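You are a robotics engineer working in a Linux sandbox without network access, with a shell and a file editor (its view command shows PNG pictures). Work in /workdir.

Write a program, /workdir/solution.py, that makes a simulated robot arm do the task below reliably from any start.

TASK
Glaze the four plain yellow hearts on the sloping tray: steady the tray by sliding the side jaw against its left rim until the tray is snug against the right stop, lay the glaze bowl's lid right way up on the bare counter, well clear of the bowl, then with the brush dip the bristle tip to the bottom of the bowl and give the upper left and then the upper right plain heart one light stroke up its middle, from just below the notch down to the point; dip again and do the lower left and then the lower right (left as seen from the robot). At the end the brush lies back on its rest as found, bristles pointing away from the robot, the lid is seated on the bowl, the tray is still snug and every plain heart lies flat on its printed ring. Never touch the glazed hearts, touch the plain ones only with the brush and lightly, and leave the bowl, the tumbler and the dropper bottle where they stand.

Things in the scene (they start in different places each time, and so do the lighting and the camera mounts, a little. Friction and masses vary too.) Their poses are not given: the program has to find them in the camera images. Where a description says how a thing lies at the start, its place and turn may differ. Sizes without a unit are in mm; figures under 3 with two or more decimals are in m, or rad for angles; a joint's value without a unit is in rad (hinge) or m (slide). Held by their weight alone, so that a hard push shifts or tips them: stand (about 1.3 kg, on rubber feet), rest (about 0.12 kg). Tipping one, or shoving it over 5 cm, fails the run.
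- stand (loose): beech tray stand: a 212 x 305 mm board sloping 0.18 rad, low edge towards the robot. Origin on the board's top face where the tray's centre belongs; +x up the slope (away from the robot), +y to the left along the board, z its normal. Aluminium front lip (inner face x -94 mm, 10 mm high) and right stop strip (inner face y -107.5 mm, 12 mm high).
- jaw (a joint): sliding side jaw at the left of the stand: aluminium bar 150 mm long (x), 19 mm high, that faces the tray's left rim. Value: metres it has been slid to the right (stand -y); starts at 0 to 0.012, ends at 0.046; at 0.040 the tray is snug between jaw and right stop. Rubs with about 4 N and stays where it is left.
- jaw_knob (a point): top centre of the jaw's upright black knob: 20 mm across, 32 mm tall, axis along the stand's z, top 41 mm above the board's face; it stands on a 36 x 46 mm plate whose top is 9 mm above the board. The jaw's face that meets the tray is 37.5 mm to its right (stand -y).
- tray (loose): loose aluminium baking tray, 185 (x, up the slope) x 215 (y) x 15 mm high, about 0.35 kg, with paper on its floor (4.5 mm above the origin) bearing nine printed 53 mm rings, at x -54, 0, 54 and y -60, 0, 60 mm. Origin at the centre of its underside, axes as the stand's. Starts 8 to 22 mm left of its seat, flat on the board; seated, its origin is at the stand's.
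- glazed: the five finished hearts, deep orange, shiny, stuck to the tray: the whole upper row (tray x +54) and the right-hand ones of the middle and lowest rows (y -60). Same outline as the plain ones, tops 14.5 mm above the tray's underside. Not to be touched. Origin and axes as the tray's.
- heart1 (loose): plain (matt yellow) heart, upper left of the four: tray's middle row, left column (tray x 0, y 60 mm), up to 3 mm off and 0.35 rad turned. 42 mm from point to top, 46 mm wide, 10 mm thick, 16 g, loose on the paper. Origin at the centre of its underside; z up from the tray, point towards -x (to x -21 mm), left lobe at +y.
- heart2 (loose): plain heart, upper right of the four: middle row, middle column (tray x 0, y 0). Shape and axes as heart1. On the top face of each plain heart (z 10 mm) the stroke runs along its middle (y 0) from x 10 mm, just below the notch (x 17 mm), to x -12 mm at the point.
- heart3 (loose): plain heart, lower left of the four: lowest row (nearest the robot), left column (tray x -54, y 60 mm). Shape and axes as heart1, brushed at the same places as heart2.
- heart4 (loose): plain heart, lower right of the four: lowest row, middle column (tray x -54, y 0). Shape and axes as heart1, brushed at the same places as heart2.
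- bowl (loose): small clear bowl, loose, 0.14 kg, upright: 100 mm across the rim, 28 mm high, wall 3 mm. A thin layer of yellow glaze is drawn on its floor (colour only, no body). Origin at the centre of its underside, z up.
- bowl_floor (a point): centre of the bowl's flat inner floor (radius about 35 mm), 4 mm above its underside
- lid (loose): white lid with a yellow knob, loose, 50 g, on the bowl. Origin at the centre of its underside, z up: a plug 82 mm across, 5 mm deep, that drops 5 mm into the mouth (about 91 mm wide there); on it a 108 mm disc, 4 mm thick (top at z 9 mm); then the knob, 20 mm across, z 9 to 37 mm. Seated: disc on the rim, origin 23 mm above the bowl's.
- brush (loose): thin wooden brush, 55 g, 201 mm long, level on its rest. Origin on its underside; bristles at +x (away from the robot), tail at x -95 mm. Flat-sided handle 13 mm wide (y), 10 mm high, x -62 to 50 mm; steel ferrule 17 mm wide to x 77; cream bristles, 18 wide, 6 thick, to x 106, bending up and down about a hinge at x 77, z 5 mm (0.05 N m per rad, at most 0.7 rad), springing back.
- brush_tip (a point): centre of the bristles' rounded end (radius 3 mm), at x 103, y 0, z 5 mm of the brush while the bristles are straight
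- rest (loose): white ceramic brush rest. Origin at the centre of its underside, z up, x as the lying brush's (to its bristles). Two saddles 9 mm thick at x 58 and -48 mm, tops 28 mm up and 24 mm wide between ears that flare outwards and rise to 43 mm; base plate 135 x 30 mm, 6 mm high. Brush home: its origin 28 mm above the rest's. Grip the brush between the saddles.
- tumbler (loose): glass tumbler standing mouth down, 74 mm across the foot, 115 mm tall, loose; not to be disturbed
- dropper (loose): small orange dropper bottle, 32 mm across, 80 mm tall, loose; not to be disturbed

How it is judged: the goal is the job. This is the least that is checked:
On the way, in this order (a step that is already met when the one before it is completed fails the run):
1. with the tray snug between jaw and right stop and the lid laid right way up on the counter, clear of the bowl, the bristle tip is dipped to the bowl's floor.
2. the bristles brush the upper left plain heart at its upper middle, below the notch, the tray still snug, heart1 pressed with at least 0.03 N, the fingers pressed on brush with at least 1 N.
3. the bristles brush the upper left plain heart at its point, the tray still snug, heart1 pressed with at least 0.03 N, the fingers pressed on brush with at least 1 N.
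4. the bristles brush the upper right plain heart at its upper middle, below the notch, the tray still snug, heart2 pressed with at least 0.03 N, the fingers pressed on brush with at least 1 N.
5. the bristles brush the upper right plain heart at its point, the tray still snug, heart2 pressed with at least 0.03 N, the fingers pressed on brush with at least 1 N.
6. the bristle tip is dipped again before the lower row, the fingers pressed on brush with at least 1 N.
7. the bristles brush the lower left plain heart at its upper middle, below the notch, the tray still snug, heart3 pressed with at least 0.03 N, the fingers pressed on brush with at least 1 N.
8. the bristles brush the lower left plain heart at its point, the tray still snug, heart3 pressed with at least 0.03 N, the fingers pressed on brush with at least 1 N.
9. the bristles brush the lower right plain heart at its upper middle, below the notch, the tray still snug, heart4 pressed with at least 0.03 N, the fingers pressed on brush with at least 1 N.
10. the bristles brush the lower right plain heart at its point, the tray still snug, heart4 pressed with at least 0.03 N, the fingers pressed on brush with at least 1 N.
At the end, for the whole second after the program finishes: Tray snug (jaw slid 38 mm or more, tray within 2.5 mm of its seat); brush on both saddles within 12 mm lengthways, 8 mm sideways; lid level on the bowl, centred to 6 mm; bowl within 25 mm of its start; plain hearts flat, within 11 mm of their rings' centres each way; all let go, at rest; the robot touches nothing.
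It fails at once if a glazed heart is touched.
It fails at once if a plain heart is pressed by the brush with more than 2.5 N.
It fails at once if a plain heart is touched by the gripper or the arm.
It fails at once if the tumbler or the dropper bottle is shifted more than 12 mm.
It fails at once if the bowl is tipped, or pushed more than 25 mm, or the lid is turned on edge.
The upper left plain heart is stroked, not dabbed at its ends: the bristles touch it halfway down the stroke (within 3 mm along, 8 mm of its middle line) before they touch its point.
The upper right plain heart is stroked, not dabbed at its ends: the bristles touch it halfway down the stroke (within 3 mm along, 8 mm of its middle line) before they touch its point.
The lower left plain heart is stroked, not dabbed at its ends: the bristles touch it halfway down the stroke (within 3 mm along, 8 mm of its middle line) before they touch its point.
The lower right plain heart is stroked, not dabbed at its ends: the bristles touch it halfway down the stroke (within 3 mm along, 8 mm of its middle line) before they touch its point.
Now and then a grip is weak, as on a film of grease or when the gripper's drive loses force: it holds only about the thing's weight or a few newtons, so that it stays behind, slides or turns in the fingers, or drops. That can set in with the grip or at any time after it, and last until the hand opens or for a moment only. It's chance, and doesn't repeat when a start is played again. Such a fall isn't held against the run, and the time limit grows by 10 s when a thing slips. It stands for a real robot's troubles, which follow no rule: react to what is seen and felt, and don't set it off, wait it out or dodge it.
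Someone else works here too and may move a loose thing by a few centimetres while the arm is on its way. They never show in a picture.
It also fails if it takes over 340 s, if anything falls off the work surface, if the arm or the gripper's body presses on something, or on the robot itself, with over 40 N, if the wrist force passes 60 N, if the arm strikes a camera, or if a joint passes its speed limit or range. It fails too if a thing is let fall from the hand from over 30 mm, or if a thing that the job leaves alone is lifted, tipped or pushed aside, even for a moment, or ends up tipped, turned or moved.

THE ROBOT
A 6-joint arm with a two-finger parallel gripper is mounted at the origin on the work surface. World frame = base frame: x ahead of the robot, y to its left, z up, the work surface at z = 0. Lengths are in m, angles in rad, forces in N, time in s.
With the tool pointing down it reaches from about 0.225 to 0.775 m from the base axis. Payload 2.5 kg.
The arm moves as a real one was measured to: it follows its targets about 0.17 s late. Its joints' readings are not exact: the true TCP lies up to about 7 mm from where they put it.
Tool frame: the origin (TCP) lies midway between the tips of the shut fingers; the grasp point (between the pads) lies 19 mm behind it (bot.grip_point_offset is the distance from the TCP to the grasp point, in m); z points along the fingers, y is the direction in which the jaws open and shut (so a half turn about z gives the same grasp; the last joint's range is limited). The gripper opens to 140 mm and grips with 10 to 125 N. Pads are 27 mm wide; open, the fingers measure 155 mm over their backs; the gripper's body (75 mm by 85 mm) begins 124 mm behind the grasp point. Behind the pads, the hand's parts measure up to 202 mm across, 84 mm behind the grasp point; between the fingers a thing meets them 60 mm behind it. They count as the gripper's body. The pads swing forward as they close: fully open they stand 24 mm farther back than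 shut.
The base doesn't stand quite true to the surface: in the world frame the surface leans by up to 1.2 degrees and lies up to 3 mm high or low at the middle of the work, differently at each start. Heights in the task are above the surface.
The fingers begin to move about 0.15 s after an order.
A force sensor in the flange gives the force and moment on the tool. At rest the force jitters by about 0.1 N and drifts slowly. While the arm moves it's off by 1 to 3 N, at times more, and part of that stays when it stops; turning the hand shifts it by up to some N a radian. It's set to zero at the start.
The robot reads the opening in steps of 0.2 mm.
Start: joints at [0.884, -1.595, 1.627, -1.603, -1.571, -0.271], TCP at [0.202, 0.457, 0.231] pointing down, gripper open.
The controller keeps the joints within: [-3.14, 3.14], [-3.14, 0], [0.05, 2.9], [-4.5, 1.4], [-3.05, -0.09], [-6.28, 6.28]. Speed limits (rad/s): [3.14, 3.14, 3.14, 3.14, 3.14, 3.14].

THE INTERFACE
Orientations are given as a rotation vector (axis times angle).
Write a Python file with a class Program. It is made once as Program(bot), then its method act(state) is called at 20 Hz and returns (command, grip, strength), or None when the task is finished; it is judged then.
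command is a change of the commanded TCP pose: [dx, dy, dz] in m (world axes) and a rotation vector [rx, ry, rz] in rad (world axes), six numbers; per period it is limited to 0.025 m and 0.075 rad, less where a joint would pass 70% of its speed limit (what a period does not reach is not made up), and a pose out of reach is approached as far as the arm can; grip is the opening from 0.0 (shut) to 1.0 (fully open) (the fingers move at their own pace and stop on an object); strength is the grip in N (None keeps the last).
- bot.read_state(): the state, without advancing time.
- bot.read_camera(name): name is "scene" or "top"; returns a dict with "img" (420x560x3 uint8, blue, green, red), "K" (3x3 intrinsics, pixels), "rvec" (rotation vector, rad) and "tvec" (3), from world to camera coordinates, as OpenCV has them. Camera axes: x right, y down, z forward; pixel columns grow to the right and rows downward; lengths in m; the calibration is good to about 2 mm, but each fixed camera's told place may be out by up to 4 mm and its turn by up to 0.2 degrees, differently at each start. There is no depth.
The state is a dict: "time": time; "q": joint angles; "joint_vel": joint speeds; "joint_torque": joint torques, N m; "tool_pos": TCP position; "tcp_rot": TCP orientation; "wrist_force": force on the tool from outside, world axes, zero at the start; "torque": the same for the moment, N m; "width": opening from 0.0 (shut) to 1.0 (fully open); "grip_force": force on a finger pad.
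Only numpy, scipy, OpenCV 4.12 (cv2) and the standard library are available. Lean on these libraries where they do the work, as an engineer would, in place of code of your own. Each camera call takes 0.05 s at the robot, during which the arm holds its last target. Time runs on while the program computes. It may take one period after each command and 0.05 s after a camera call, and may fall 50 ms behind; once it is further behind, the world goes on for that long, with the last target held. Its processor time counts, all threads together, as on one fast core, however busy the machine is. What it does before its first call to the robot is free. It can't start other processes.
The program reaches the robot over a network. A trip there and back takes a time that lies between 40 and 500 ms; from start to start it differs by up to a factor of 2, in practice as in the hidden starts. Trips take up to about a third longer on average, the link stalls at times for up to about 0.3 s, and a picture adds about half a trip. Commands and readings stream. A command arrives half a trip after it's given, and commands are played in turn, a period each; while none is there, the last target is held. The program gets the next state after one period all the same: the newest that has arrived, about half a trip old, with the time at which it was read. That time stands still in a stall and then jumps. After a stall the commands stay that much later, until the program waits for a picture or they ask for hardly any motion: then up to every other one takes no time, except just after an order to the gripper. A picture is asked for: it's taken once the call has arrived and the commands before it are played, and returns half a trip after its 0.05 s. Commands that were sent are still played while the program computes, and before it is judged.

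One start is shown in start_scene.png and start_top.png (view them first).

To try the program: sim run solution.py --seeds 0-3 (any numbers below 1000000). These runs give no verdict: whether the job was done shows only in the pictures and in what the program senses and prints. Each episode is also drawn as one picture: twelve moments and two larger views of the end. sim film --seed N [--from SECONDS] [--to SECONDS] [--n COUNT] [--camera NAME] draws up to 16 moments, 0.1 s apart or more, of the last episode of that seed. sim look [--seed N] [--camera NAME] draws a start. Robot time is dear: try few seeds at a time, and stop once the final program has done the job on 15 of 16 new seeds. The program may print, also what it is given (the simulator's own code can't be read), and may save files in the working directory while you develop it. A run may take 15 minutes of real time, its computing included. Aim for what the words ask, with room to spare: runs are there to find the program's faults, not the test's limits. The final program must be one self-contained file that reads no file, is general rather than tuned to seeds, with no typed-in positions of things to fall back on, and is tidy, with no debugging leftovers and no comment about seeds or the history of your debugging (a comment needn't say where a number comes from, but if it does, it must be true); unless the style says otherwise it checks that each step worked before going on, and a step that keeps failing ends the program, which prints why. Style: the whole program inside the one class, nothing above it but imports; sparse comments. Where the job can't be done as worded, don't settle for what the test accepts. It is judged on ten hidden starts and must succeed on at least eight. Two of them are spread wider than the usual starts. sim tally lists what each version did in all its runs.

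View /workdir/start_scene.png

View /workdir/start_top.png

```bash
cd /workdir; ls -la; sim --help; sim run --help; sim film --help; sim look --help; nproc; python3 -c "import numpy, scipy, cv2; print(numpy.__version__, scipy.__version__, cv2.__version__)"
```

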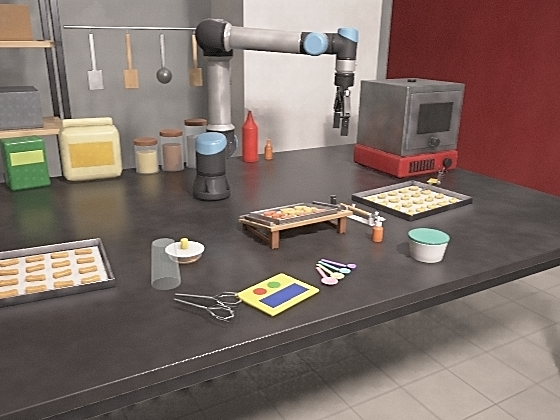

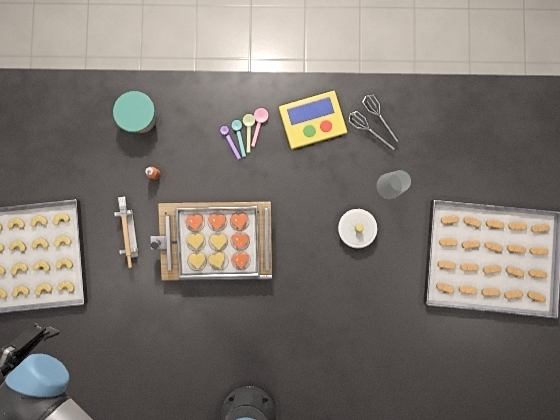

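```text
total 664
drwxr-xr-x  3 agent agent   4096 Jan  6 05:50 .
drwxr-xr-x 23 root  root    4096 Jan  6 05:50 ..
drwxr-xr-x  2 agent agent   4096 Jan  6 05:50 pics
-rw-r--r--  1 agent agent 348542 Jan  1  1970 start_scene.png
-rw-r--r--  1 agent agent 312554 Jan  1  1970 start_top.png
usage: sim [-h] {run,look,film,tally} ...

positional arguments:
  {run,look,film,tally}

options:
  -h, --help            show this help message and exit
usage: sim run [-h] [--seeds SEEDS] [--film] program

positional arguments:
  program

options:
  -h, --help     show this help message and exit
  --seeds SEEDS
  --film
usage: sim film [-h] [--seed SEED] [--from START] [--to STOP] [--n N]
                [--camera CAMERA]

options:
  -h, --help       show this help message and exit
  --seed SEED
  --from START
  --to STOP
  --n N
  --camera CAMERA
usage: sim look [-h] [--seed SEED] [--camera CAMERA]

options:
  -h, --help       show this help message and exit
  --seed SEED
  --camera CAMERA
4
2.3.5 1.16.1 4.12.0
```

```bash
cd /workdir; ls pics; for s in 0 1; do sim look --seed $s --camera top; done; sim look --seed 2; ls -la pics .; sim tally; python3 -c "import mujoco" ; python3 -c "import matplotlib; print('mpl')"
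```

```text
picture: /workdir/pics/look_1.png
picture: /workdir/pics/look_2.png
picture: /workdir/pics/look_3.png
.:
total 664
drwxr-xr-x  3 agent agent   4096 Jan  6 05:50 .
drwxr-xr-x 23 root  root    4096 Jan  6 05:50 ..
drwxr-xr-x  2 agent agent   4096 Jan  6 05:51 pics
-rw-r--r--  1 agent agent 348542 Jan  1  1970 start_scene.png
-rw-r--r--  1 agent agent 312554 Jan  1  1970 start_top.png

pics:
total 1000
drwxr-xr-x 2 agent agent   4096 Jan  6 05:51 .
drwxr-xr-x 3 agent agent   4096 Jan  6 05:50 ..
-rw-r--r-- 1 agent agent 320225 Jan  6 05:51 look_1.png
-rw-r--r-- 1 agent agent 320627 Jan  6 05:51 look_2.png
-rw-r--r-- 1 agent agent 368059 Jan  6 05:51 look_3.png
no runs yet
Traceback (most recent call last):
  File "<string>", line 1, in <module>
    import matplotlib; print('mpl')
    ^^^^^^^^^^^^^^^^^
ModuleNotFoundError: No module named 'matplotlib'
```

View /workdir/pics/look_1.png

View /workdir/pics/look_2.png

View /workdir/pics/look_3.png

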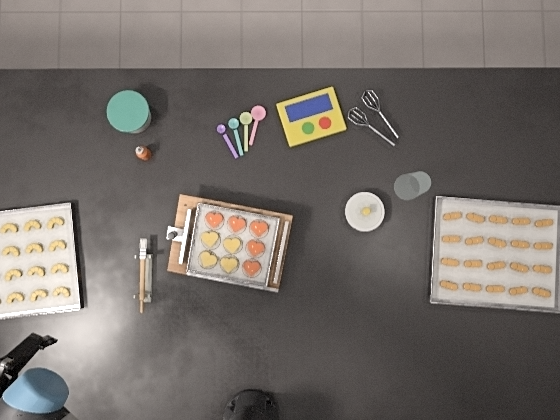

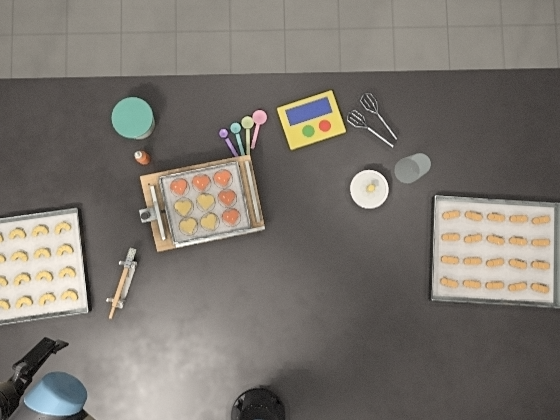

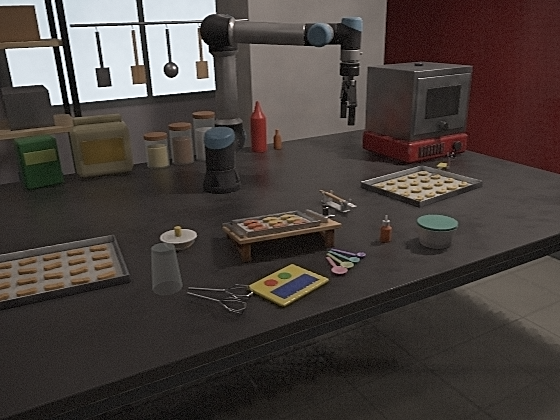

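```bash
cd /workdir; mkdir -p data; cat > probe.py <<'E'
import numpy as np, pickle, glob, time
class Program:
    def __init__(self, bot):
        self.bot=bot
        d={'state':bot.read_state(),'top':[bot.read_camera('top') for _ in range(3)],'scene':[bot.read_camera('scene') for _ in range(3)]}
        print(d['state'], bot.read_state()['time'], bot.grip_point_offset, [a for a in dir(bot) if a[0]!='_'])
        for c in ('top','scene'): print({k:v for k,v in d[c][0].items() if k!='img'})
        n=len(glob.glob('/workdir/data/s*.pkl'))
        pickle.dump(d,open('/workdir/data/s%02d_%d.pkl'%(n,time.time_ns()%100000),'wb'))
    def act(self,s): return None
E
time sim run probe.py --seeds 0-1; ls data pics
```

```text
seed 0: ran (4.6 s)
  peaks (forces smoothed over 0.04 s; joint_speed as a share of its limit): {'wrist_N': 0.02, 'joint_speed': 0.0}
  printed:
    {'time': 0.0, 'q': array([ 0.883692, -1.5945  ,  1.627212, -1.6035  , -1.5708  , -0.27132 ]), 'joint_vel': array([ 0.00085505, -0.00056528, -0.00203536, -0.00057156, -0.00187069,
           -0.0001575 ]), 'joint_torque': array([-2.44004877e-02, -2.30905301e+01, -2.36533533e+01, -2.62311060e+00,
           -1.44354157e-02,  8.71600465e-03]), 'tool_pos': array([0.20195943, 0.45740214, 0.23119296]), 'tcp_rot': array([ 2.63210554e+00,  1.71510555e+00, -1.07321686e-05]), 'wrist_force': array([0., 0., 0.]), 'torque': array([-5.09248747e-05, -7.16529256e-04,  4.33435999e-04]), 'grip_force': 0.0, 'width': 1.0003499999999999} 3.0917 0.0188 ['MotionError', 'grip_point_offset', 'read_camera', 'read_state']
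    {'K': array([[434.92896822,   0.        , 273.46542786],
           [  0.        , 434.92896822, 207.75514131],
           [  0.        ,   0.        ,   1.        ]]), 'rvec': array([ 2.17828303, -2.19186199,  0.05986217]), 'tvec': array([-0.05788781,  0.57383525,  1.18974995])}
    {'K': array([[510.15265135,   0.        , 275.00883197],
           [  0.        , 510.15265135, 218.55360348],
           [  0.        ,   0.        ,   1.        ]]), 'rvec': array([ 1.724637  ,  1.03105931, -0.68626426]), 'tvec': array([-0.22953206, -0.1145354 ,  2.02833798])}
seed 1: ran (5.0 s)
  peaks (forces smoothed over 0.04 s; joint_speed as a share of its limit): {'wrist_N': 0.03, 'joint_speed': 0.0}
  printed:
    {'time': 0.0, 'q': array([ 0.883704, -1.5945  ,  1.6272  , -1.603512, -1.5708  , -0.271296]), 'joint_vel': array([-0.0003303 ,  0.00029654, -0.00145054, -0.0002791 ,  0.00190464,
            0.00138969]), 'joint_torque': array([-4.51625128e-01, -2.22712391e+01, -2.36965609e+01, -2.65822167e+00,
            5.67026989e-04,  2.02770843e-02]), 'tool_pos': array([0.20195928, 0.45741106, 0.23120006]), 'tcp_rot': array([-2.63211985e+00, -1.71509237e+00, -2.52134978e-05]), 'wrist_force': array([0., 0., 0.]), 'torque': array([0.00830498, 0.00553634, 0.00312941]), 'grip_force': 0.0, 'width': 1.0003499999999999} 3.4583 0.0188 ['MotionError', 'grip_point_offset', 'read_camera', 'read_state']
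    {'K': array([[434.92896822,   0.        , 273.46542786],
           [  0.        , 434.92896822, 207.75514131],
           [  0.        ,   0.        ,   1.        ]]), 'rvec': array([ 2.17081433, -2.21513151,  0.06377716]), 'tvec': array([-0.03733716,  0.57302836,  1.21358716])}
    {'K': array([[510.15265135,   0.        , 275.00883197],
           [  0.        , 510.15265135, 218.55360348],
           [  0.        ,   0.        ,   1.        ]]), 'rvec': array([ 1.71129706,  0.99428718, -0.70174556]), 'tvec': array([-0.24357681, -0.1015947 ,  2.0274599 ])}
2 run
data:
s00_41156.pkl
s01_60106.pkl

pics:
look_1.png
look_2.png
look_3.png

real	0m10.573s
user	0m0.033s
sys	0m0.013s
```

```bash
cd /workdir; cat > probe.py <<'E'
import numpy as np, pickle, glob, time
class Program:
    def __init__(self, bot):
        d={'state':bot.read_state(),'top':[bot.read_camera('top') for _ in range(2)],'scene':[bot.read_camera('scene') for _ in range(2)]}
        n=len(glob.glob('/workdir/data/s*.pkl'))
        pickle.dump(d,open('/workdir/data/s%02d_%d.pkl'%(n,time.time_ns()%100000),'wb'))
    def act(self,s): return None
E
for s in 2 3 4 5 6 7 8 9 10 11 12 13 14 15; do sim run probe.py --seeds $s | head -1; done; ls data pics
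cat > util.py <<'E'
import numpy as np, cv2, pickle, glob
def load(i): return pickle.load(open(glob.glob('/workdir/data/s%02d_*.pkl'%i)[0],'rb'))
def proj(c,P): return cv2.projectPoints(np.asarray(P,float).reshape(-1,3),c['rvec'],c['tvec'],c['K'],None)[0].reshape(-1,2)
def crop(img,x0,y0,x1,y1,s): return cv2.resize(img[y0:y1,x0:x1],None,fx=s,fy=s,interpolation=cv2.INTER_CUBIC)
E
python3 -c "
from util import *
ims=[load(i)['top'][0]['img'][60:370,60:480] for i in range(16)]
cv2.imwrite('m.png',np.vstack([np.hstack(ims[i*4:i*4+4]) for i in range(4)]))
ims=[load(i)['scene'][0]['img'][130:340,80:500] for i in range(16)]
cv2.imwrite('m2.png',np.vstack([np.hstack(ims[i*4:i*4+4]) for i in range(4)]))
for i in range(4):
  d=load(i)
  for c in ('top','scene'):
    R=cv2.Rodrigues(d[c][0]['rvec'])[0]; print(c,-R.T@d[c][0]['tvec'], np.std(d[c][0]['img'].astype(float)-d[c][1]['img']))
"
```

View /workdir/m.png

View /workdir/m2.png

```text
seed 2: ran (3.4 s)
seed 3: ran (3.06 s)
seed 4: ran (3.82 s)
seed 5: ran (3.2 s)
seed 6: ran (3.42 s)
seed 7: ran (4.18 s)
seed 8: ran (4.13 s)
seed 9: ran (3.12 s)
seed 10: ran (3.0 s)
seed 11: ran (3.52 s)
seed 12: ran (3.03 s)
seed 13: ran (2.93 s)
seed 14: ran (3.9 s)
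seed 15: ran (2.95 s)
data:
s00_41156.pkl
s01_60106.pkl
s02_28530.pkl
s03_32907.pkl
s04_61597.pkl
s05_87516.pkl
s06_27113.pkl
s07_94635.pkl
s08_23589.pkl
s09_11617.pkl
s10_6315.pkl
s11_23291.pkl
s12_41940.pkl
s13_42953.pkl
s14_43739.pkl
s15_23563.pkl

pics:
look_1.png
look_2.png
look_3.png
top [ 0.49699447 -0.07155082  1.22311889] 3.034793052891645
scene [ 1.79815346 -0.73469752  0.63782594] 3.492408986158621
top [ 0.50214639 -0.0467527   1.2442719 ] 2.8822362766313327
scene [ 1.80972734 -0.74889669  0.58675845] 3.5406014506436785
top [ 0.48683166 -0.04749385  1.24560623] 2.762336282427942
scene [ 1.81566002 -0.73172317  0.62532763] 5.286121043849877
top [ 0.47974912 -0.05429965  1.24387883] 2.872589412005385
scene [ 1.80372571 -0.74258768  0.65049805] 3.202947490256186
```

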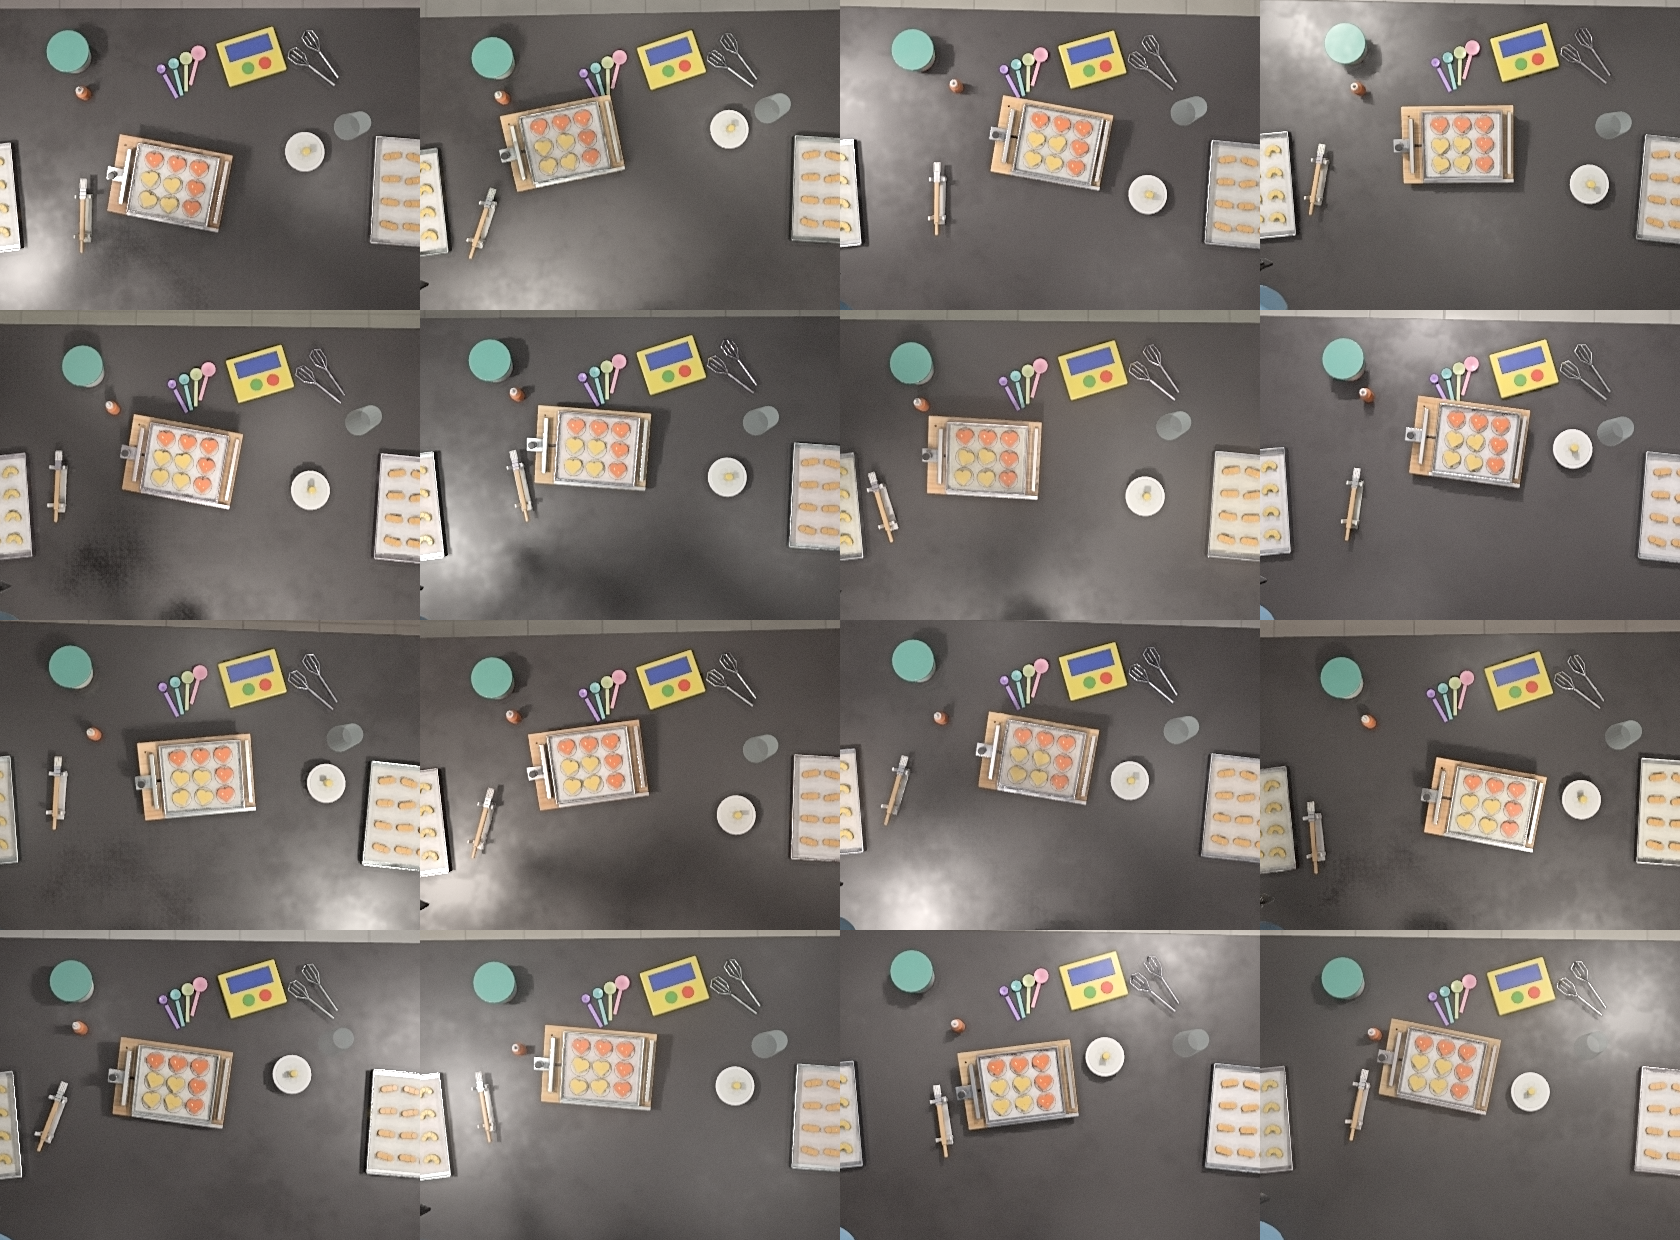

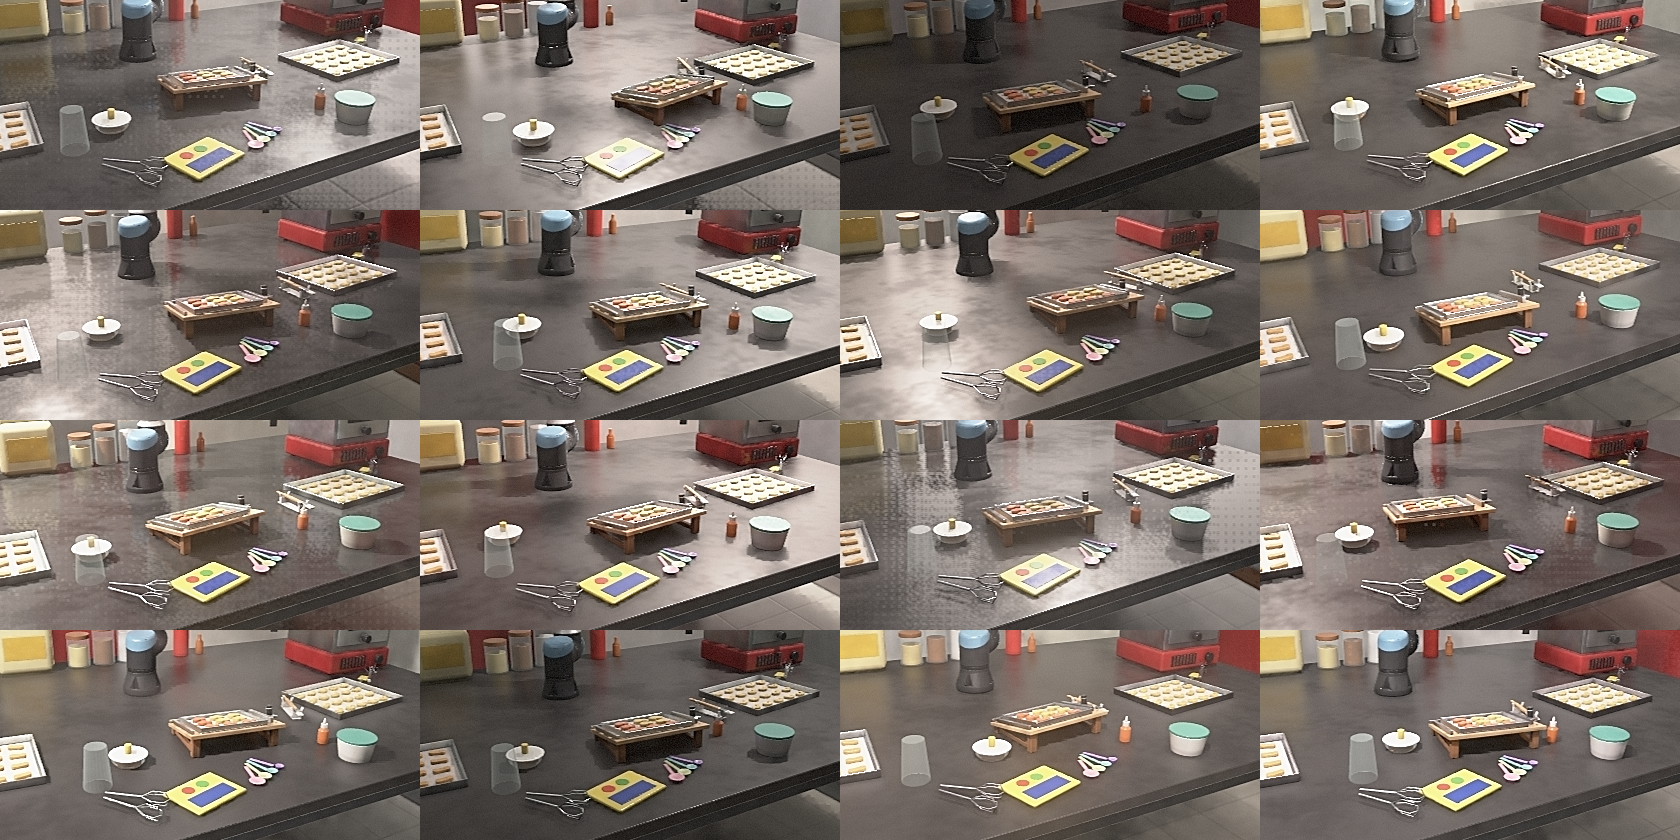

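```bash
cd /workdir; python3 -c "
from util import *
def avg(d,c): return np.mean([x['img'] for x in d[c]],0).astype(np.uint8)
cv2.imwrite('m.png',np.vstack([crop(avg(load(0),'top'),110,165,410,320,5),crop(avg(load(3),'top'),90,140,390,290,5)]))
cv2.imwrite('m2.png',np.vstack([crop(avg(load(3),'scene'),140,170,440,270,5),crop(avg(load(7),'scene'),140,170,440,290,5),crop(avg(load(12),'scene'),140,170,440,290,5)]))
"
```

View /workdir/m.png

View /workdir/m2.png

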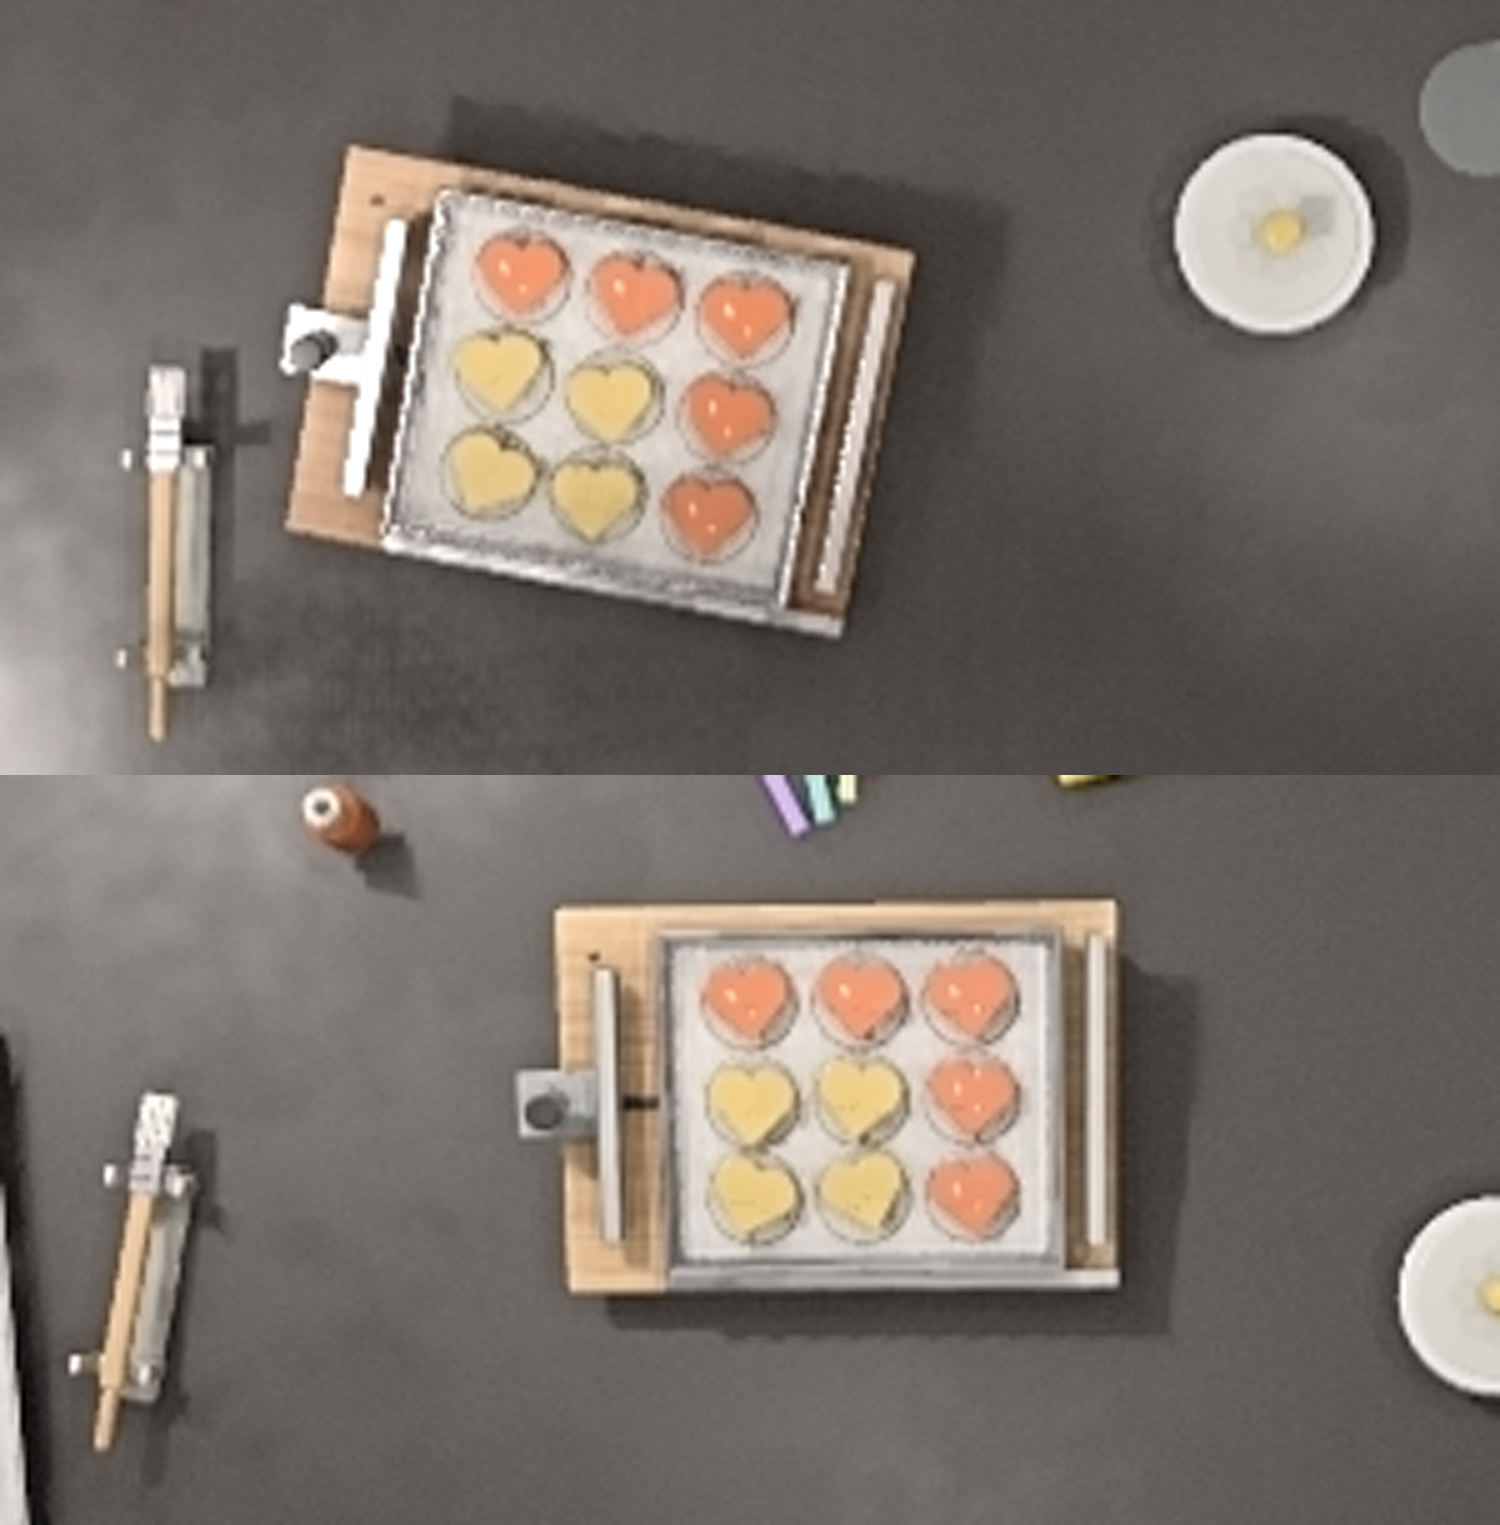

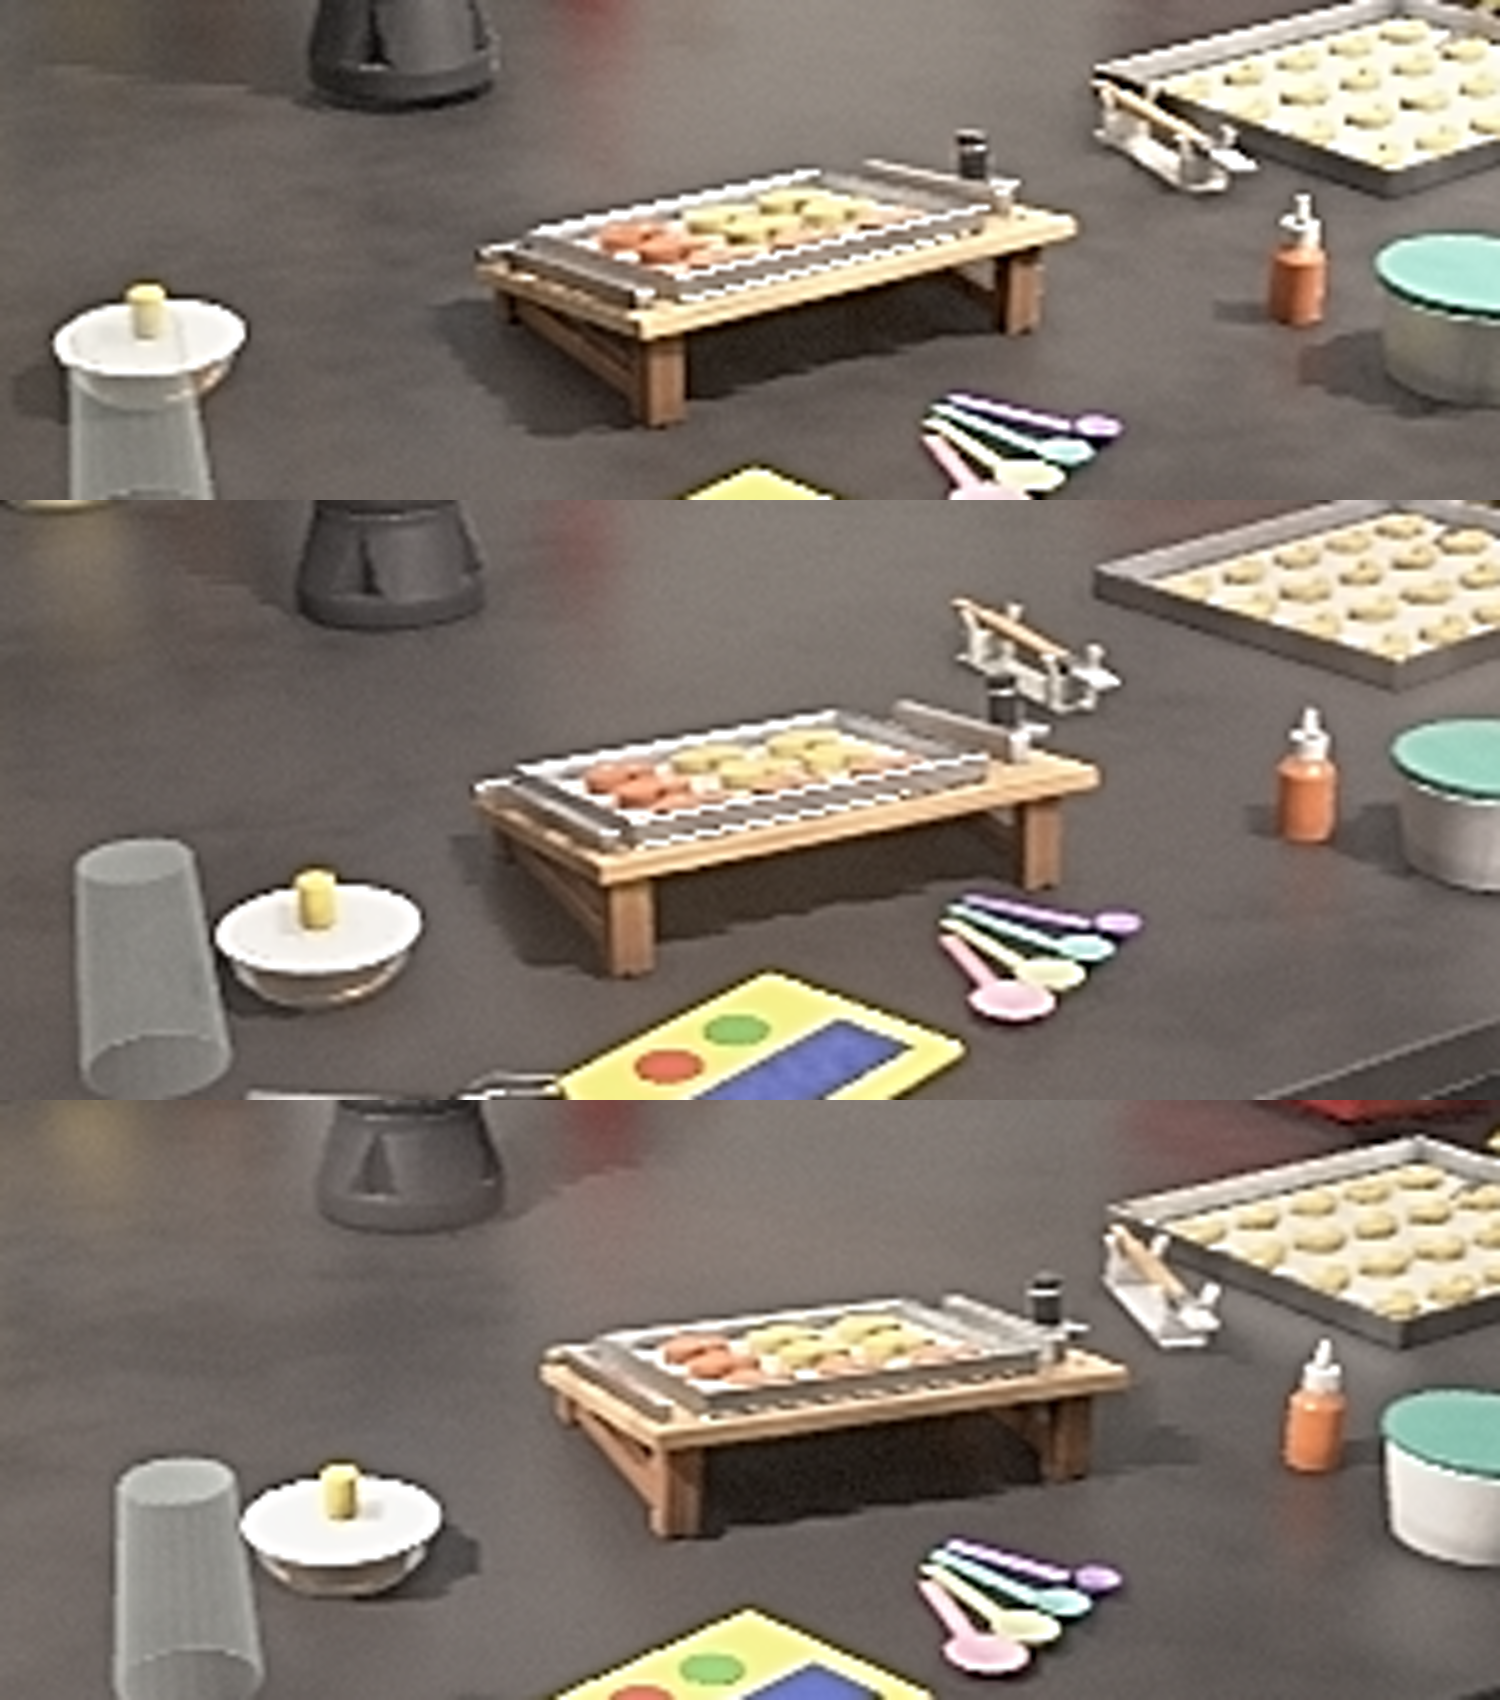

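```bash
cd /workdir; cat > exp1.py <<'E'
import numpy as np, pickle, cv2
from scipy.spatial.transform import Rotation as Rot
class Program:
    def __init__(self, bot):
        self.bot=bot; self.s=bot.read_state()
        self.p=self.s['tool_pos'].copy(); self.R=Rot.from_rotvec(self.s['tcp_rot'])
        self.grip=1.0; self.log=[]; self.pics=[]; self.tag=''
        self.gen=self.run()
    def act(self,s):
        self.s=s; self.log.append(dict(s,p=self.p.copy(),tag=self.tag))
        c=next(self.gen,None)
        if c is None: pickle.dump((self.log,self.pics),open('/workdir/data/exp1.pkl','wb'))
        return c
    def ori(self,yaw,tilt): return Rot.from_euler('ZYX',[yaw,-tilt,np.pi])
    def step(self,p,R):
        c=np.r_[p-self.p,(R*self.R.inv()).as_rotvec()]; self.p=np.array(p); self.R=R
        yield c,self.grip,30
    def wait(self,t):
        for _ in range(int(t*20)): yield from self.step(self.p,self.R)
    def move(self,p,R=None,v=.25):
        R=R or self.R; p0,R0=self.p,self.R; d=np.array(p)-p0; w=(R*R0.inv()).as_rotvec()
        n=int(max(np.linalg.norm(d)/v,np.linalg.norm(w)/.8,.25)*1.57*20)+1
        for i in range(1,n+1):
            a=.5-.5*np.cos(np.pi*i/n); yield from self.step(p0+a*d,Rot.from_rotvec(a*w)*R0)
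    def pic(self):
        self.pics.append(dict(top=self.bot.read_camera('top'),scene=self.bot.read_camera('scene'),s=self.bot.read_state()))
    def touch(self,v):
        yield from self.wait(1.)
        f0=np.mean([l['wrist_force'] for l in self.log[-6:]],0)
        self.tag='touch'
        while self.s['wrist_force'][2]-f0[2]<4 and self.p[2]>-.02:
            yield from self.step(self.p-[0,0,v/20],self.R)
        self.tag='hold'
        yield from self.wait(1.)
        self.tag='up'
        for i in range(30): yield from self.step(self.p+[0,0,v/20],self.R)
        self.tag=''
    def run(self):
        self.pic(); self.grip=0
        yield from self.move([.33,.15,.15],self.ori(0,0))
        yield from self.move([.33,.15,.02])
        yield from self.touch(.003)
        yield from self.move([.33,.15,.03]); yield from self.wait(.8); self.pic()
        yield from self.move([.36,.2,.1],self.ori(0.3,.5)); yield from self.wait(.8); self.pic()
        yield from self.move([.45,.3,.12],self.ori(0,.6)); yield from self.wait(.8); self.pic()
        self.grip=.3; yield from self.wait(1.5); self.pic();self.grip=0
        yield from self.move([.5,0.03,.14],self.ori(0,.2)); yield from self.wait(.8); self.pic()
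        yield from self.move([.42,-.25,.1],self.ori(0,.5)); yield from self.wait(.8); self.pic()
        yield from self.move([.42,-.25,.05],self.ori(0,.5)); yield from self.wait(.8); self.pic()
        yield from self.move([.36,-.25,.02],self.ori(0,0)); yield from self.touch(.006)
        yield from self.move([.36,-.25,.05]); yield from self.wait(1.)
        self.tag='air'
        for i in range(4):
            yield from self.move(self.p-[0,0,.004],v=.01); yield from self.wait(1.)
E
sim run exp1.py --seeds 0; python3 -c "
from util import *
np.set_printoptions(precision=3,suppress=True,linewidth=200)
log,pics=pickle.load(open('data/exp1.pkl','rb'))
for i,l in enumerate(log):
  if i%(3 if l['tag'] else 12)==0: print('%.2f'%l['time'],l['tag'],'%.1f'%(l['p'][2]*1e3),((l['tool_pos']-l['p'])*1e3).round(1),l['wrist_force'].round(2),l['torque'],round(l['width'],3),round(l['grip_force'],1))
cv2.imwrite('m.png',np.vstack([np.hstack([p['top']['img'] for p in pics[i:i+4]]) for i in (0,4)]+[np.hstack([p['scene']['img'] for p in pics[4:8]])]))
"
```

View /workdir/m.png

```text
seed 0: stopped at 10.01 s: the force at the wrist passed 60 N (10.01 s)
  peaks (forces smoothed over 0.04 s; joint_speed as a share of its limit): {'wrist_N': 60.88, 'joint_speed': 0.23}
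seed 0 drawn, picture: /workdir/pics/film_17_0.png
1 run
Traceback (most recent call last):
  File "<string>", line 4, in <module>
    log,pics=pickle.load(open('data/exp1.pkl','rb'))
                         ~~~~^^^^^^^^^^^^^^^^^^^^^^
FileNotFoundError: [Errno 2] No such file or directory: 'data/exp1.pkl'
```

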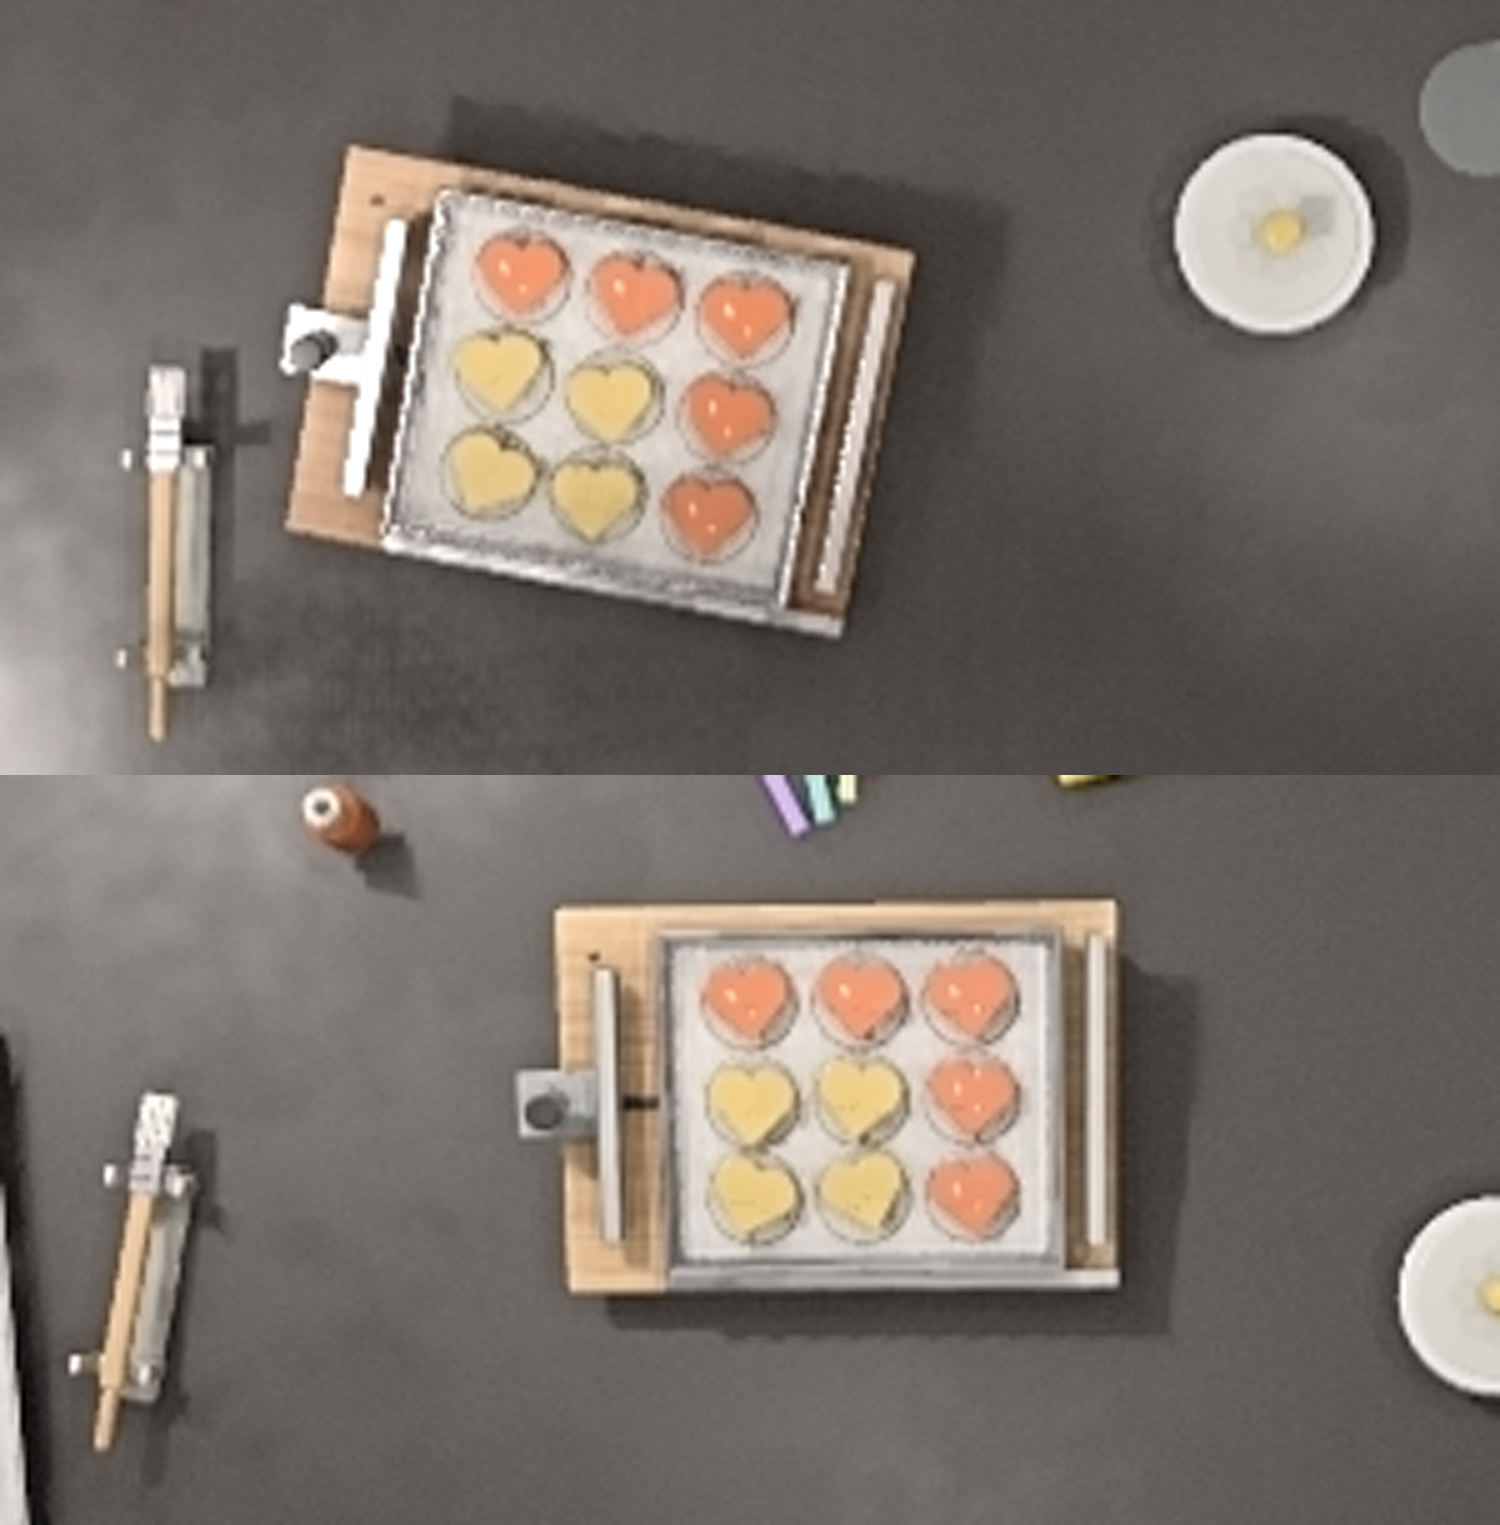

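View /workdir/pics/film_17_0.png

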